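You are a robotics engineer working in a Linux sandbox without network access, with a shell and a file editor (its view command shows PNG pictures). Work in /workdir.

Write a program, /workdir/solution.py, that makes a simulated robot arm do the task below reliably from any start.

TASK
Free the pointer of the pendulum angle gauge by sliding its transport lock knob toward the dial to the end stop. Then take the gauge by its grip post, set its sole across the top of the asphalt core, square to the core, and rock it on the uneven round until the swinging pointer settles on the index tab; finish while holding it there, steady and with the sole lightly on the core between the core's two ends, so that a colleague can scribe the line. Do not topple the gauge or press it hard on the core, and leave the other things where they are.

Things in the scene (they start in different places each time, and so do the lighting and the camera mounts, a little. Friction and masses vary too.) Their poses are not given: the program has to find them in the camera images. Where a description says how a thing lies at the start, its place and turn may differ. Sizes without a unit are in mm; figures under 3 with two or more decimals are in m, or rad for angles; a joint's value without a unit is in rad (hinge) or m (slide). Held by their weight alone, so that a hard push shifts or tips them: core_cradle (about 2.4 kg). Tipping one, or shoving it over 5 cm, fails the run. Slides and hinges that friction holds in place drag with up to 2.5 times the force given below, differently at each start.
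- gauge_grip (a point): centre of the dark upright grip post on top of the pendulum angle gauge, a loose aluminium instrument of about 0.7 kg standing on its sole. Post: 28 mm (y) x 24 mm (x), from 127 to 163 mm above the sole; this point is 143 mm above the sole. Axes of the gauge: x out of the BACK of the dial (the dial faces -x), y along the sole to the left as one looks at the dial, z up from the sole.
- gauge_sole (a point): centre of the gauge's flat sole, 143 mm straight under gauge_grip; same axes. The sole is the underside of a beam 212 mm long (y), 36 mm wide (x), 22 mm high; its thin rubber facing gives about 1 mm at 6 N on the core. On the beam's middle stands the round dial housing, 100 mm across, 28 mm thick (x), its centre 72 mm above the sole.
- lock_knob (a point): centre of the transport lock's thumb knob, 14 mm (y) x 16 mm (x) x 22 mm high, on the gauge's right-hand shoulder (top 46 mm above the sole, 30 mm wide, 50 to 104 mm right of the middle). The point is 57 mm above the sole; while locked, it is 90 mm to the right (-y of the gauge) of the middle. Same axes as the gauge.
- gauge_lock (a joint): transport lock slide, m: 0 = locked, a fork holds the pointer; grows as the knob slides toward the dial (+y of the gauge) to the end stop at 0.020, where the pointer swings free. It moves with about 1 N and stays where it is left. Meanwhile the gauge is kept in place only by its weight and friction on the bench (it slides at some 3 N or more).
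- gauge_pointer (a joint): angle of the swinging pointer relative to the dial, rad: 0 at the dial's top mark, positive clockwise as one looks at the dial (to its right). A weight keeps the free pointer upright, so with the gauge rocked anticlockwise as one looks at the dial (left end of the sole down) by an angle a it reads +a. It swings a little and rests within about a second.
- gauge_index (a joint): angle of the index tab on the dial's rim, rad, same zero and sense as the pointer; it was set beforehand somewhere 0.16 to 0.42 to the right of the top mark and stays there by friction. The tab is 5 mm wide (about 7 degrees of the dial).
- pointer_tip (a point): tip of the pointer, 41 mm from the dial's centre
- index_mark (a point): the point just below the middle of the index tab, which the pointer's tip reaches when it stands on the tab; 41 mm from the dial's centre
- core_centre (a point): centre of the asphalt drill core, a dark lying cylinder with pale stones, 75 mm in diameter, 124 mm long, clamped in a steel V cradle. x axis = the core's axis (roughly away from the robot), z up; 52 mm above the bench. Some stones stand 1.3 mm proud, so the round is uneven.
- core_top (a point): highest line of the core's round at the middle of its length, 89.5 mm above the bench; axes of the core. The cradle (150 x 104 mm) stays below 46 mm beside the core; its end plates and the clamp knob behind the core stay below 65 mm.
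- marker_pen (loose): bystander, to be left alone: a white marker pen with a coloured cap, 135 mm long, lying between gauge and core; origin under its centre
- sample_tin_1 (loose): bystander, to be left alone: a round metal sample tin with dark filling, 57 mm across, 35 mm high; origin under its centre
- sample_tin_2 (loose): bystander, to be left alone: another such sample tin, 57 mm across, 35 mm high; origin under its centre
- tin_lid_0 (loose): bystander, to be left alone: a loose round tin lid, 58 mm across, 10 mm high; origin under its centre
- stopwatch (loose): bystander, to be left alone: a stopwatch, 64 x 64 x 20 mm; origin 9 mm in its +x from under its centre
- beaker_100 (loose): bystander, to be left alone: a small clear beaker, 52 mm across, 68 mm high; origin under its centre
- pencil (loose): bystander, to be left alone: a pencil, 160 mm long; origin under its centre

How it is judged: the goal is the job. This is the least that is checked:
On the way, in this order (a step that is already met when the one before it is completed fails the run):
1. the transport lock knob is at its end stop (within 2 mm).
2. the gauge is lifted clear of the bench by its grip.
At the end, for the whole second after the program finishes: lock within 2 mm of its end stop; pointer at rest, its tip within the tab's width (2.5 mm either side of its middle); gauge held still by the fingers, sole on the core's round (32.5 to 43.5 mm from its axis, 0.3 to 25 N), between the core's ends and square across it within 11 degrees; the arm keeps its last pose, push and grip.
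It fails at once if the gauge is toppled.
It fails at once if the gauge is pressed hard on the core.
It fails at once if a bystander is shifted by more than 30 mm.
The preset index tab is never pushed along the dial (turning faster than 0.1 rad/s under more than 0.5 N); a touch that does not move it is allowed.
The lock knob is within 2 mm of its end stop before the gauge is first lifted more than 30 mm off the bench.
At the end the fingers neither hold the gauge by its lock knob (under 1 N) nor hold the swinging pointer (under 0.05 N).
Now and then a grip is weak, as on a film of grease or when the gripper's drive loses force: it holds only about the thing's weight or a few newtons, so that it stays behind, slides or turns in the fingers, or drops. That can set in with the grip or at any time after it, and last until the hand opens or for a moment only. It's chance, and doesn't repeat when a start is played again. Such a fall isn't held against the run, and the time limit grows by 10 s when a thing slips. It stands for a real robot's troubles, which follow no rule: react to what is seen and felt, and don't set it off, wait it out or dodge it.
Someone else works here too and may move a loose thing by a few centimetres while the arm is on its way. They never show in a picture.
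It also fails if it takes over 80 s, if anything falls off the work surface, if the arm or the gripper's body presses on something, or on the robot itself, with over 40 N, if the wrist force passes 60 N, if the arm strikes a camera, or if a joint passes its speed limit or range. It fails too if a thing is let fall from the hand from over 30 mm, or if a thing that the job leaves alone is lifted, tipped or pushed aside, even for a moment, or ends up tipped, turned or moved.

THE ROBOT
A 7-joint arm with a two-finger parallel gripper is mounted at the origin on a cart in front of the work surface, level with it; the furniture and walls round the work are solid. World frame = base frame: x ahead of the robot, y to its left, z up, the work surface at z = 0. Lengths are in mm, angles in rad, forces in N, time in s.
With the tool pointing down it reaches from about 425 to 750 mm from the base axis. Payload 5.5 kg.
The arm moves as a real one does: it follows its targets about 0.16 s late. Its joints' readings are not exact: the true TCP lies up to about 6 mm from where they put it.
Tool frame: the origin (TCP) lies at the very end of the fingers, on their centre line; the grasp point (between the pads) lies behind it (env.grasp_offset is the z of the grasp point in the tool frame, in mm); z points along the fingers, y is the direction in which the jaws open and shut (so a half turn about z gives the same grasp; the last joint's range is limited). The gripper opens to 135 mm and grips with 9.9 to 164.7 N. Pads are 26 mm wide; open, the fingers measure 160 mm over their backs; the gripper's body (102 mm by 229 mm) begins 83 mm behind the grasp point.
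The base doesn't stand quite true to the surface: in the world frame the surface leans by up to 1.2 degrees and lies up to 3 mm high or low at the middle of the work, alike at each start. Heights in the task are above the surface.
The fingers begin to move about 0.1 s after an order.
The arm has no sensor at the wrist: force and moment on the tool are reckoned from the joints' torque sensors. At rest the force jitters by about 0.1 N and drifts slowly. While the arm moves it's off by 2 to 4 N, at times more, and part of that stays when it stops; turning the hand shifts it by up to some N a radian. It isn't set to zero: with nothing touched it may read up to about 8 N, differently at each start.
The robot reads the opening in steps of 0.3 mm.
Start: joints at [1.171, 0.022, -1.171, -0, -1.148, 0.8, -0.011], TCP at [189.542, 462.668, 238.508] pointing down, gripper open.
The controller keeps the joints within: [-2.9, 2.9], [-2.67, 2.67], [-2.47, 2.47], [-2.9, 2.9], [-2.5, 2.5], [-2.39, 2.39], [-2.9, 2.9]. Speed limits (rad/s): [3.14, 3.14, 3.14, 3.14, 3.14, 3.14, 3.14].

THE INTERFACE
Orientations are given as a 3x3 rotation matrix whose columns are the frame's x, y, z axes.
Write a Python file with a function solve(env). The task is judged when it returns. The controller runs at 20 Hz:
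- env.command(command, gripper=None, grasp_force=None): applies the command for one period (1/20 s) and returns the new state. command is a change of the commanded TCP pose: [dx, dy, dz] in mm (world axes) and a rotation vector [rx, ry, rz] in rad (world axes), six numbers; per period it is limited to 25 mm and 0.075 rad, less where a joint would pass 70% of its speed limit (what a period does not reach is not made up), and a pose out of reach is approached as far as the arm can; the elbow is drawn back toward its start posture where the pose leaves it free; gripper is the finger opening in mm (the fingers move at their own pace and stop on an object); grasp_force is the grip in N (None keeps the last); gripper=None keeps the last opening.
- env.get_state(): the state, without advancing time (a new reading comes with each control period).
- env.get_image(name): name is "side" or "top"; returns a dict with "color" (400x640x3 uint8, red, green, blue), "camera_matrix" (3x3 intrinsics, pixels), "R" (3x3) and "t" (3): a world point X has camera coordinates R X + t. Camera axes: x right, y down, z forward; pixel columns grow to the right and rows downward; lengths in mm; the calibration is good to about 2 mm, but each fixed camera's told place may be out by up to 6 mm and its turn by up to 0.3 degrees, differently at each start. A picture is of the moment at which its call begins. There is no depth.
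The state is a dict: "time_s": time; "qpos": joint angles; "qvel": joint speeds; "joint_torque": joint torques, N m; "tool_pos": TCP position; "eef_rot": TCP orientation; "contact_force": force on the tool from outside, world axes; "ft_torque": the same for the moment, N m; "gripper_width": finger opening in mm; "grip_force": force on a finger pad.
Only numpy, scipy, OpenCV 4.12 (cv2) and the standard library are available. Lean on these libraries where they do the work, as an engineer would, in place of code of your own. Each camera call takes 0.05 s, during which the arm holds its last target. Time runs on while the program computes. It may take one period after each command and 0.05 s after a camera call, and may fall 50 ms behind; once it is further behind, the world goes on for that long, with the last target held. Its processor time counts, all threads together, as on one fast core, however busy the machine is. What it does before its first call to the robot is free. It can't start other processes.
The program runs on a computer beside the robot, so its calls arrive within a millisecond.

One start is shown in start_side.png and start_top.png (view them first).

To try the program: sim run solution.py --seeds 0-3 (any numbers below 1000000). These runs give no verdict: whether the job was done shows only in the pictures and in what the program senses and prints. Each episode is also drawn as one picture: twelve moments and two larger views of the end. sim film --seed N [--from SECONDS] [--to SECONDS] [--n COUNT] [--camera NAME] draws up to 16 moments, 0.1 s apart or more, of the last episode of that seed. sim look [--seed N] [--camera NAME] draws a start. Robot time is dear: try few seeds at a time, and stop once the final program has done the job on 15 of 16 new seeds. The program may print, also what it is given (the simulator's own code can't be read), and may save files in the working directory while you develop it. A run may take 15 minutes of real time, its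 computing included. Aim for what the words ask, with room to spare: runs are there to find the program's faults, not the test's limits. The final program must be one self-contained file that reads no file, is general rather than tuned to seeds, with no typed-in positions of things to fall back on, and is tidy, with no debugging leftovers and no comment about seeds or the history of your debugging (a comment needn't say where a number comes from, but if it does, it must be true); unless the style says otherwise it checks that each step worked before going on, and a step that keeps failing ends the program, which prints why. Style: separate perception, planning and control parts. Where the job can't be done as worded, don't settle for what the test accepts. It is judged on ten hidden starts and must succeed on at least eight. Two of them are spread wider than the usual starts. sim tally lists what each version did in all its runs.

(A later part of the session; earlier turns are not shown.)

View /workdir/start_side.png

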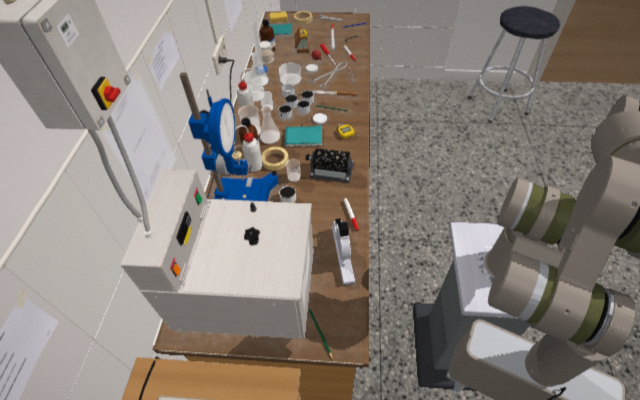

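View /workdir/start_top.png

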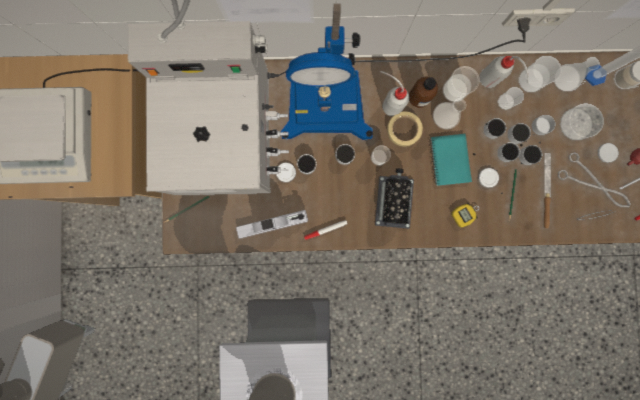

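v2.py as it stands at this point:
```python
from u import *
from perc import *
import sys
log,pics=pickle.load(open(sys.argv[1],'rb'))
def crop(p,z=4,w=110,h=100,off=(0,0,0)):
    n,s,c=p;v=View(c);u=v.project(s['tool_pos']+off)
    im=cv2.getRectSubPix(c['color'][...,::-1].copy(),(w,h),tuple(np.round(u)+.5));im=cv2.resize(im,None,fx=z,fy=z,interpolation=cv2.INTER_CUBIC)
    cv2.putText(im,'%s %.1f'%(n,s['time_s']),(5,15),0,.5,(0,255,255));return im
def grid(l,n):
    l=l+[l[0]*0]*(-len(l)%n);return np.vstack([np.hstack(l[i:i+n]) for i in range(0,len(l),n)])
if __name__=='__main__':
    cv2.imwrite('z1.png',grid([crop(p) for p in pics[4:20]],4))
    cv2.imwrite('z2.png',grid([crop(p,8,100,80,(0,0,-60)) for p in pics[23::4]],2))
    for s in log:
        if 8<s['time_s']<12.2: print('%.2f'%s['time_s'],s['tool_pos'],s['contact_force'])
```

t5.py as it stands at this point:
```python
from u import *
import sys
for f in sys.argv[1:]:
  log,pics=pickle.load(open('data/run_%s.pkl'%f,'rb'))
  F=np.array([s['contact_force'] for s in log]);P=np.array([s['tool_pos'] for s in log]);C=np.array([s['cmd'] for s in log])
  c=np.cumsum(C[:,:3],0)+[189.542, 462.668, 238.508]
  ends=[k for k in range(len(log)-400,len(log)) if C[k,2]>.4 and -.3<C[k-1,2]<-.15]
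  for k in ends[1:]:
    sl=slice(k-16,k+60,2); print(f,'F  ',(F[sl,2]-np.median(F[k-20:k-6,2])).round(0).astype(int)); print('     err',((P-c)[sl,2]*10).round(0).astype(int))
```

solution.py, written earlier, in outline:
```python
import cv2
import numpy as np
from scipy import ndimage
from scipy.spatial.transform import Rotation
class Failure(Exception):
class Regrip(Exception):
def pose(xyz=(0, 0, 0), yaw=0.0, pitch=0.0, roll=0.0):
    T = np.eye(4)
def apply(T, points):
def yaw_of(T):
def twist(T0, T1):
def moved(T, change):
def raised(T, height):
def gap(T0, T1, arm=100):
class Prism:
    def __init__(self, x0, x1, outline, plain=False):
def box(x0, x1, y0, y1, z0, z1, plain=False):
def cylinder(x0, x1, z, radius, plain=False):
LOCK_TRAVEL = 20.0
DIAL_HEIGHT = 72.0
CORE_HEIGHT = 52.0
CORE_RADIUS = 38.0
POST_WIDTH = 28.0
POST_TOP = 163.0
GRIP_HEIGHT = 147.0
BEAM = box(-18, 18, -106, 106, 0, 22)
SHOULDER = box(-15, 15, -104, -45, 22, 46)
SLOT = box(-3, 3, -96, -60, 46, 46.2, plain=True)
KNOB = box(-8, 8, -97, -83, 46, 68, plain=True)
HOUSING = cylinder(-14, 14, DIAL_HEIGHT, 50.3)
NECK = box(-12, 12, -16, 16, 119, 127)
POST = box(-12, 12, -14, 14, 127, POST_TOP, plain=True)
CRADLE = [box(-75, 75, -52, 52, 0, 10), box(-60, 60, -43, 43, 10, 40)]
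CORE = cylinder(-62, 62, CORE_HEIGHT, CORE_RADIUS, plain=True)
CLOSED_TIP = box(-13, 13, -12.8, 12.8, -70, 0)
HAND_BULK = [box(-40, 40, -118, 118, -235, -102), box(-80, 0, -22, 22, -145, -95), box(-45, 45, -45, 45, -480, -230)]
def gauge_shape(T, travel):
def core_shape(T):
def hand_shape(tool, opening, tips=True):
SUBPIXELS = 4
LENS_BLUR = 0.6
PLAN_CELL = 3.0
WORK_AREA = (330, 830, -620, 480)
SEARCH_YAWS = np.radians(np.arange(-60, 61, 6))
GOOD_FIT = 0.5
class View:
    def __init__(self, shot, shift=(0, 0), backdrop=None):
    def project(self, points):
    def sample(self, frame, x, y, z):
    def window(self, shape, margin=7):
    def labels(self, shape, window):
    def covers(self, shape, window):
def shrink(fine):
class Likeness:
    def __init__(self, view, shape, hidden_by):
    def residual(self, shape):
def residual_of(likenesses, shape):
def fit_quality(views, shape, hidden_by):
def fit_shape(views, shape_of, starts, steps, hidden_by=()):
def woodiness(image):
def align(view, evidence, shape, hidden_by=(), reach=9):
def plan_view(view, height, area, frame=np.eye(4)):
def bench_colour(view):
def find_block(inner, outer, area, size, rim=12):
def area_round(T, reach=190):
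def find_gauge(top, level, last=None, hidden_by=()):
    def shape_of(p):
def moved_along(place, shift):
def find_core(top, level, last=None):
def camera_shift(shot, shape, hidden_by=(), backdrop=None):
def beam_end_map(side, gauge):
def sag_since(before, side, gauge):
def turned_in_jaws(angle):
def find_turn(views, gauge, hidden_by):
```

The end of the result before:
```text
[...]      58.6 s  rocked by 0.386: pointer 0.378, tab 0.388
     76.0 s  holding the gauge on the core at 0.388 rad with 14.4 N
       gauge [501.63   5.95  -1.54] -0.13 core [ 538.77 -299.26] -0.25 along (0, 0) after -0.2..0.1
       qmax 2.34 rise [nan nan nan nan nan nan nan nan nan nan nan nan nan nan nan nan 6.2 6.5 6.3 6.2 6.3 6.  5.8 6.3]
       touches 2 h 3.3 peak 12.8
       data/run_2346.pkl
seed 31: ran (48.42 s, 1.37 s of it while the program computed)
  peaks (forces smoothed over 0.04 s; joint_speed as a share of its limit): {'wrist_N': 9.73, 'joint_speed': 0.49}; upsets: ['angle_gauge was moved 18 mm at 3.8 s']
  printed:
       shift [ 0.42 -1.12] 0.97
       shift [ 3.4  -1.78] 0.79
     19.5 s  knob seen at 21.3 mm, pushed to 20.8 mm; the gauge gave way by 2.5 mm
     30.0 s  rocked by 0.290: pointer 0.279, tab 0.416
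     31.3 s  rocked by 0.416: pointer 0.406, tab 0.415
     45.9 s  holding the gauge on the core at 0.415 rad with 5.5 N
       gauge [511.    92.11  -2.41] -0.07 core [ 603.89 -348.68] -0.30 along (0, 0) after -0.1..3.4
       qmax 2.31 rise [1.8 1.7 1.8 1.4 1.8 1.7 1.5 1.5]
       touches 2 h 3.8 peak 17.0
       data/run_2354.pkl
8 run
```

```bash
cd /workdir; python3 - data/run_2286.pkl <<'E'
from v2 import *
import solution as S
def tool(s):
    T=np.eye(4);T[:3,:3]=s['eef_rot'];T[:3,3]=s['tool_pos'];return T
o=[]
for f in (2286,2346):
    log,pics=pickle.load(open('data/run_%d.pkl'%f,'rb'));sh=pickle.load(open('data/run_%d.pkl.j'%f,'rb'))[0]
    P=[p for p in pics if p[0]=='side' and abs(S.yaw_of(tool(p[1])@np.linalg.inv(S.grip_pose(-11.5))))>1]
    for p in (P[0],P[15],P[16]):
        o.append(crop(p,7,80,70,(0,0,-60))); print(S.find_hub_and_weight(S.View(p[2],sh['side']),tool(p[1])@np.linalg.inv(S.grip_pose(-11.5))))
    for s in log[::3]:
        if (29<s['time_s']<36 and f==2286) or (f==2346 and 23.5<s['time_s']<34.5): print('%.2f'%s['time_s'],s['tool_pos'],s['contact_force'],s['ft_torque'],'%.1f'%s['grip_force'],s['gripper_width'])
cv2.imwrite('z1.png',grid(o,3))
E
python3 t5.py 2284 2287 2289 2338 2346 2354
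```

View /workdir/z1.png

```text
(array([-8.57,  5.29]), array([20.42, -4.52]))
(array([0.09, 2.72]), array([  7.43, -17.84]))
(array([0.02, 3.16]), array([  7.17, -17.83]))
29.23 [508.02 132.09 136.31] [-0.14 -0.89  0.63] [-0.18  0.76 -0.13] 0.0 63.93600000000001
29.38 [508.07 132.1  136.28] [ 0.09 -0.89  0.45] [-0.18  0.78 -0.12] 0.0 51.552
29.52 [508.13 132.25 136.26] [ 0.16  0.36 -1.2 ] [-0.06  0.91 -0.08] 60.0 27.648
29.73 [508.13 132.23 136.26] [ 0.31 -0.57 -2.02] [-0.1   1.13 -0.08] 60.0 27.648
29.88 [508.08 132.22 136.32] [-1.28 -0.75 -5.65] [-0.32  1.61 -0.08] 60.0 27.648
30.02 [508.01 132.23 136.78] [-0.06 -0.26 -6.67] [-0.52  1.41 -0.06] 60.0 27.648
30.18 [508.4  132.48 142.44] [-1.39  0.86 -6.21] [-0.59  1.33 -0.02] 60.0 27.648
30.32 [509.25 132.75 148.39] [-0.14  1.03 -5.61] [-0.67  1.44  0.09] 60.0 27.648
30.52 [508.3  132.78 149.89] [-0.7   0.62 -5.29] [-0.67  1.37  0.04] 60.0 27.648
30.68 [507.9  132.85 152.11] [-1.49 -0.25 -7.22] [-0.5   1.41 -0.12] 60.0 27.648
30.82 [507.92 133.26 163.26] [-0.22  0.5  -7.53] [-0.55  1.7   0.05] 60.0 27.648
30.98 [508.58 132.27 183.4 ] [ 0.82  0.04 -5.34] [-0.66  1.63  0.07] 60.0 27.648
31.12 [509.22 131.95 208.19] [-0.75  0.05 -3.49] [-0.61  1.15 -0.06] 60.0 27.648
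31.27 [509.09 131.81 229.85] [-1.39  0.93 -5.96] [-0.62  1.38  0.01] 60.0 27.648
31.43 [508.88 131.47 244.31] [-0.99  1.92 -5.26] [-0.77  1.36  0.14] 60.0 27.648
31.57 [508.27 131.24 248.63] [-2.27  1.   -6.62] [-0.57  1.2  -0.06] 60.0 27.648
31.73 [507.83 124.21 247.94] [-1.01  1.56 -4.82] [-0.36  1.33  0.07] 60.0 27.648
31.88 [508.54 105.23 247.25] [-0.97  1.68 -4.31] [-0.66  1.21  0.09] 60.0 27.648
32.02 [509.17  80.89 249.64] [-0.03 -0.15 -5.41] [-0.17  1.52 -0.04] 60.0 27.648
32.17 [509.08  50.29 250.97] [-1.03  1.46 -4.37] [-0.57  1.23  0.08] 60.0 27.648
32.33 [508.75  16.4  252.43] [-1.54  0.85 -4.74] [-0.54  1.22  0.01] 60.0 27.648
32.48 [508.8  -18.62 257.69] [-1.83  1.98 -4.48] [-0.64  1.35  0.12] 60.0 27.648
32.62 [507.31 -51.83 260.42] [-0.24 -0.5  -5.58] [-0.17  1.47 -0.08] 60.0 27.648
32.77 [506.64 -81.71 262.13] [-0.02 -0.09 -3.92] [-0.37  1.4  -0.01] 60.0 27.648
32.92 [ 506.91 -106.24  264.08] [-1.21 -0.24 -3.78] [-0.43  1.27 -0.1 ] 60.0 27.648
33.08 [ 508.76 -122.24  266.12] [-1.25 -2.11 -5.34] [ 0.06  1.28 -0.32] 60.0 27.648
33.23 [ 510.15 -127.91  267.09] [-1.18 -0.42 -6.87] [ 0.22  1.52 -0.17] 60.0 27.648
33.38 [ 512.05 -127.23  267.85] [-0.8   1.64 -5.87] [-0.05  1.34  0.02] 60.0 27.648
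33.52 [ 512.55 -129.37  266.92] [-1.74  0.72 -3.93] [-0.23  1.23 -0.09] 60.0 27.648
33.67 [ 514.36 -131.41  266.11] [-1.83  0.35 -6.49] [ 0.27  1.23 -0.17] 60.0 27.648
33.83 [ 516.15 -134.01  264.81] [-2.28  0.09 -5.91] [ 0.43  0.99 -0.27] 60.0 27.648
33.98 [ 518.61 -137.3   263.71] [-4.03  0.93 -5.02] [ 0.33  0.52 -0.46] 60.0 27.648
34.12 [ 521.58 -140.97  262.73] [-1.9   0.36 -5.06] [ 0.6   0.67 -0.23] 60.0 27.648
34.27 [ 524.96 -144.8   261.84] [-4.19 -2.42 -5.99] [ 1.24  0.06 -0.67] 60.0 27.648
34.42 [ 528.5  -148.67  260.93] [-2.52 -1.26 -6.89] [ 1.26  0.06 -0.4 ] 60.0 27.648
34.58 [ 531.96 -152.44  259.92] [-3.33 -1.66 -4.75] [ 1.11 -0.33 -0.5 ] 60.0 27.648
34.73 [ 535.31 -155.99  258.89] [-3.86 -0.44 -4.73] [ 0.78 -0.63 -0.57] 60.0 27.648
34.88 [ 539.18 -156.79  257.85] [-4.4  -1.2  -5.77] [ 1.32 -1.09 -0.6 ] 60.0 27.648
35.02 [ 542.17 -158.92  256.86] [-4.17 -1.3  -4.31] [ 1.02 -1.21 -0.54] 60.0 27.648
35.17 [ 544.34 -161.69  256.15] [-4.15 -2.87 -5.94] [ 1.44 -1.47 -0.47] 60.0 27.648
35.33 [ 545.78 -164.49  255.82] [-3.6  -1.73 -5.55] [ 1.13 -1.5  -0.42] 60.0 27.648
35.48 [ 546.11 -166.43  255.67] [-5.07 -0.71 -4.77] [ 0.8  -1.78 -0.64] 60.0 27.648
35.62 [ 545.76 -167.23  255.66] [-5.33 -1.09 -4.41] [ 0.84 -1.79 -0.64] 60.0 27.648
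35.77 [ 545.57 -167.47  255.76] [-6.13 -0.86 -4.36] [ 0.82 -1.92 -0.74] 60.0 27.648
None
(array([-4.41, 10.47]), array([  2.87, -10.91]))
(array([-4.29, 10.31]), array([  2.86, -10.96]))
23.73 [501.06  13.96 136.13] [ 2.36 -3.54  5.35] [-0.64  1.38  0.69] 0.0 63.93600000000001
23.88 [501.12  14.   136.13] [ 2.42 -3.72  5.44] [-0.65  1.37  0.66] 0.0 51.552
24.03 [501.31  14.27 136.21] [ 2.81 -3.9   2.07] [-0.74  1.7   0.64] 60.0 27.648
24.23 [501.33  14.27 136.2 ] [ 1.49 -3.55  7.29] [-0.72  1.26  0.67] 60.0 27.648
24.38 [501.33  14.27 136.2 ] [ 1.56 -3.42  7.28] [-0.72  1.26  0.65] 60.0 27.648
24.53 [501.12  14.22 136.36] [ 2.95 -3.1  -2.  ] [-0.44  2.01  0.71] 60.0 27.648
24.68 [501.48  14.05 142.15] [ 2.48 -3.07 -2.79] [-0.32  2.14  0.67] 60.0 27.648
24.83 [501.7   14.36 147.72] [ 3.47 -3.31 -3.02] [-0.26  2.12  0.84] 60.0 27.648
25.03 [501.34  14.14 149.68] [ 4.92 -3.19 -2.45] [-0.29  2.2   1.14] 60.0 27.648
25.18 [501.17  14.09 149.85] [ 4.8  -3.3  -2.95] [-0.21  2.15  1.12] 60.0 27.648
25.33 [501.08  14.06 149.84] [ 4.91 -3.21 -2.59] [-0.26  2.16  1.14] 60.0 27.648
25.48 [501.19  14.09 150.31] [ 4.98 -3.18 -3.17] [-0.2   2.2   1.12] 60.0 27.648
25.63 [501.11  14.09 150.18] [ 5.79 -0.54  1.51] [0.01 1.52 1.32] 60.0 27.648
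25.78 [500.88  14.07 148.38] [ 4.64 -4.04  4.88] [-0.8   1.19  0.78] 60.0 27.648
25.93 [500.92  14.1  148.64] [ 3.47 -2.2   3.95] [-0.48  1.41  0.86] 0.0 40.032
26.08 [500.95  14.1  148.7 ] [ 3.62 -2.65  4.3 ] [-0.49  1.37  0.83] 0.0 61.92
26.23 [500.95  14.1  148.72] [ 3.54 -2.82  4.31] [-0.5   1.38  0.85] 0.0 63.93600000000001
26.38 [500.96  14.1  148.75] [ 3.84 -2.63  4.23] [-0.5   1.38  0.84] 0.0 63.93600000000001
26.53 [501.23  14.53 150.81] [ 3.57 -1.38  3.47] [-0.61  1.49  0.78] 0.0 63.93600000000001
26.68 [502.36  14.54 164.66] [ 3.93 -3.39  3.12] [-0.33  1.37  0.9 ] 0.0 63.93600000000001
26.83 [502.68  13.82 187.08] [ 1.72 -2.32  5.9 ] [-0.64  1.26  0.45] 0.0 63.93600000000001
27.09 [501.73  13.08 201.93] [ 1.95 -1.98  4.95] [-0.61  1.31  0.51] 0.0 63.93600000000001
27.24 [501.29  12.96 201.53] [ 1.94 -2.21  4.4 ] [-0.53  1.29  0.5 ] 0.0 63.93600000000001
27.39 [501.05  14.18 201.12] [ 1.92 -2.02  5.07] [-0.65  1.31  0.47] 0.0 63.93600000000001
27.54 [498.92  14.16 199.72] [ 2.48 -1.79  6.12] [-0.77  1.31  0.52] 0.0 63.93600000000001
27.69 [494.4   11.64 196.06] [ 2.32 -2.68  4.89] [-0.66  1.4   0.64] 0.0 63.93600000000001
27.84 [494.68  10.55 195.83] [ 2.25 -2.89  5.15] [-0.63  1.32  0.56] 0.0 63.93600000000001
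28.15 [495.2   10.   195.72] [ 2.22 -3.08  5.29] [-0.63  1.32  0.57] 0.0 63.93600000000001
28.30 [494.87   9.97 193.09] [ 2.57 -2.15  6.15] [-0.81  1.4   0.63] 0.0 63.93600000000001
28.45 [493.9    9.9  186.95] [ 2.28 -2.43  6.64] [-0.89  1.41  0.58] 0.0 63.93600000000001
28.60 [494.02  10.16 179.06] [ 2.93 -3.64  4.67] [-0.49  1.33  0.77] 0.0 63.93600000000001
28.75 [494.83  10.65 170.19] [ 2.95 -4.42  4.58] [-0.48  1.35  0.82] 0.0 63.93600000000001
28.90 [495.11  11.07 160.49] [ 2.74 -4.35  3.38] [-0.26  1.26  0.78] 0.0 63.93600000000001
29.05 [495.23  11.47 151.2 ] [ 2.83 -2.94  3.58] [-0.33  1.27  0.69] 0.0 63.93600000000001
29.20 [495.29  11.62 143.4 ] [ 1.88 -2.7   3.3 ] [-0.33  1.23  0.53] 0.0 63.93600000000001
29.35 [495.54  10.19 138.39] [ 1.72 -2.3   3.46] [-0.42  1.23  0.46] 0.0 63.93600000000001
29.79 [495.7   10.77 136.1 ] [ 1.33 -2.44  4.27] [-0.51  1.24  0.37] 0.0 63.93600000000001
29.94 [495.7   10.8  136.09] [ 1.09 -2.6   4.16] [-0.5   1.22  0.38] 0.0 51.552
30.09 [495.91  10.88 136.17] [ 2.4  -1.19 -0.02] [-0.34  1.62  0.56] 60.0 27.648
30.29 [495.89  10.84 136.17] [ 1.72 -2.61 -0.2 ] [-0.44  1.72  0.46] 60.0 27.648
30.44 [495.89  10.84 136.17] [ 1.71 -2.49 -0.14] [-0.46  1.73  0.45] 60.0 27.648
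30.59 [496.1   10.9  136.65] [ 0.7  -2.57 -4.73] [-0.22  2.54  0.55] 60.0 27.648
30.74 [496.84  10.79 143.25] [ 2.35 -3.04 -3.56] [-0.1   2.07  0.62] 60.0 27.648
30.89 [496.43  10.44 148.5 ] [ 2.07 -2.94 -4.26] [0.02 2.03 0.6 ] 60.0 27.648
31.09 [496.21  10.29 150.59] [ 3.13 -2.28 -3.57] [-0.22  2.19  0.74] 60.0 27.648
31.24 [495.94  10.13 152.99] [ 3.44 -2.33 -4.25] [-0.27  2.32  0.81] 60.0 27.648
31.39 [496.27   9.76 164.79] [ 3.88 -1.46 -3.01] [-0.44  2.24  0.77] 60.0 27.648
31.54 [496.27  10.19 182.81] [ 3.91 -1.76 -4.33] [-0.12  2.24  0.85] 60.0 27.648
31.69 [496.26  10.69 204.68] [ 3.5  -2.36 -3.46] [-0.19  2.17  0.79] 60.0 27.648
31.84 [496.31  10.76 226.11] [ 1.57 -2.61 -4.22] [0.01 1.97 0.49] 60.0 27.648
31.99 [496.19  11.14 241.65] [ 2.05 -2.25 -3.74] [0.01 1.94 0.53] 60.0 27.648
32.14 [495.98  10.14 247.52] [ 2.51 -0.9  -4.63] [0.25 2.01 0.71] 60.0 27.648
32.29 [496.41  -0.43 249.13] [ 2.38 -1.14 -3.05] [-0.14  2.16  0.69] 60.0 27.648
32.44 [497.54 -21.64 251.26] [ 1.11 -1.81 -4.11] [-0.05  2.05  0.5 ] 60.0 27.648
32.59 [498.6  -49.21 253.59] [ 1.38 -1.59 -3.46] [-0.38  2.26  0.53] 60.0 27.648
32.74 [502.1  -78.48 257.82] [ 3.41 -2.44 -2.33] [-0.64  2.1   0.73] 60.0 27.648
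32.89 [ 505.41 -104.54  261.92] [ 3.7  -2.76 -2.96] [-0.74  2.08  0.7 ] 60.0 27.648
33.04 [ 507.6  -121.58  264.67] [ 3.15 -2.88 -1.86] [-1.06  2.06  0.53] 60.0 27.648
33.19 [ 509.53 -126.81  266.26] [ 3.69  0.39 -4.21] [-0.27  2.03  0.85] 60.0 27.648
33.34 [ 512.01 -127.22  267.33] [ 3.72 -1.65 -4.96] [-0.23  2.02  0.82] 60.0 27.648
33.49 [ 512.97 -129.52  266.37] [ 4.15 -3.28 -4.48] [-0.14  2.07  0.99] 60.0 27.648
33.64 [ 514.4  -131.63  265.03] [ 3.2  -1.9  -4.34] [-0.06  1.94  0.77] 60.0 27.648
33.79 [ 516.6  -134.64  263.83] [ 3.41 -1.32 -3.26] [-0.08  1.94  0.78] 60.0 27.648
33.94 [ 519.42 -138.2   262.79] [ 2.63 -3.13 -3.76] [0.37 1.72 0.81] 60.0 27.648
34.09 [ 522.72 -142.    261.88] [ 2.42 -1.25 -2.78] [0.36 1.66 0.56] 60.0 27.648
34.24 [ 526.39 -145.87  261.03] [ 3.59 -2.   -4.27] [0.81 1.33 0.81] 60.0 27.648
34.39 [ 530.14 -149.72  260.12] [ 4.27 -3.6  -5.97] [1.22 0.88 1.03] 60.0 27.648
2284 F   [0 0 0 0 0 0 1 3 6 5 5 5 6 5 5 5 5 5 5 5 6 6]
     err [ 4  3  3  2  2  7 11 14  4  4  4  4  4  4  4  4  4  4  4  4  4  4]
2287 F   [ 0  0  0  0  0  0  2  3  6  5  5  5  5  5  5  5  7 15 15 15 15 15 15 15 15 15 15 15 15 15]
     err [ 9 10 10 11 12 13 14 19  5  5  5  5  5  5  5  5  5  2  2  2  2  2  2  2  2  2  2  2  2  2]
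2289 F   [ 0  0  0  0  0  0  1  2  7  8  8  9  9  9  9 10 10 10 10 13 13 13 13 13 13 14 14 14 13 12 12 12]
     err [ 5  6  9 15 16 18 20 23  5  4  4  4  3  3  3  3  3  3  3  2  2  2  2  2  2  2  2  2  2  2  2  2]
2338 F   [ 0  0  0  0  0  0  0  3  5  4  4  4  4  4  4  4  4  4  4  4  4  4  3  4  4  4  4  4  4  3  3  2  3  5  6  6  7 10]
     err [ 8  6  5  5  7 11 11 14  5  5  5  5  5  5  5  5  7  7  7  7  7  7  7 10 10 10 10 10 10  9  9 12 12 11 10 10 10  9]
2338 F   [ 0  0  0  0  0  0 -1  4  7  5  6  6  6  6  6  6  7  6  6  6  6  6]
     err [32 32 19 11  6  3  2  5  1  1  1  1  1  1  1  1  2  2  2  3  3  3]
2346 F   [-1  0  0  0  0  0  1  3  6  6  6  6  6  6  6  6  3  3  3  3  3  3  3  3  3  3  4  4  5  5  5  5  5  5  5  5  5  5]
     err [23 26 17 10  6  4  3  5  0  0  0  0  0  0  0  0  1  1  1  1  4  4  4  4  4  4  2  2  4  4  4  4  4  4  4  4  4  4]
2354 F   [0 0 0 0 0 0 2 3 5 5 5 5 5 5 5 5 5 5 5 5 5 5]
     err [5 5 5 5 5 5 7 9 1 1 1 1 1 1 1 1 1 1 1 1 1 1]
```

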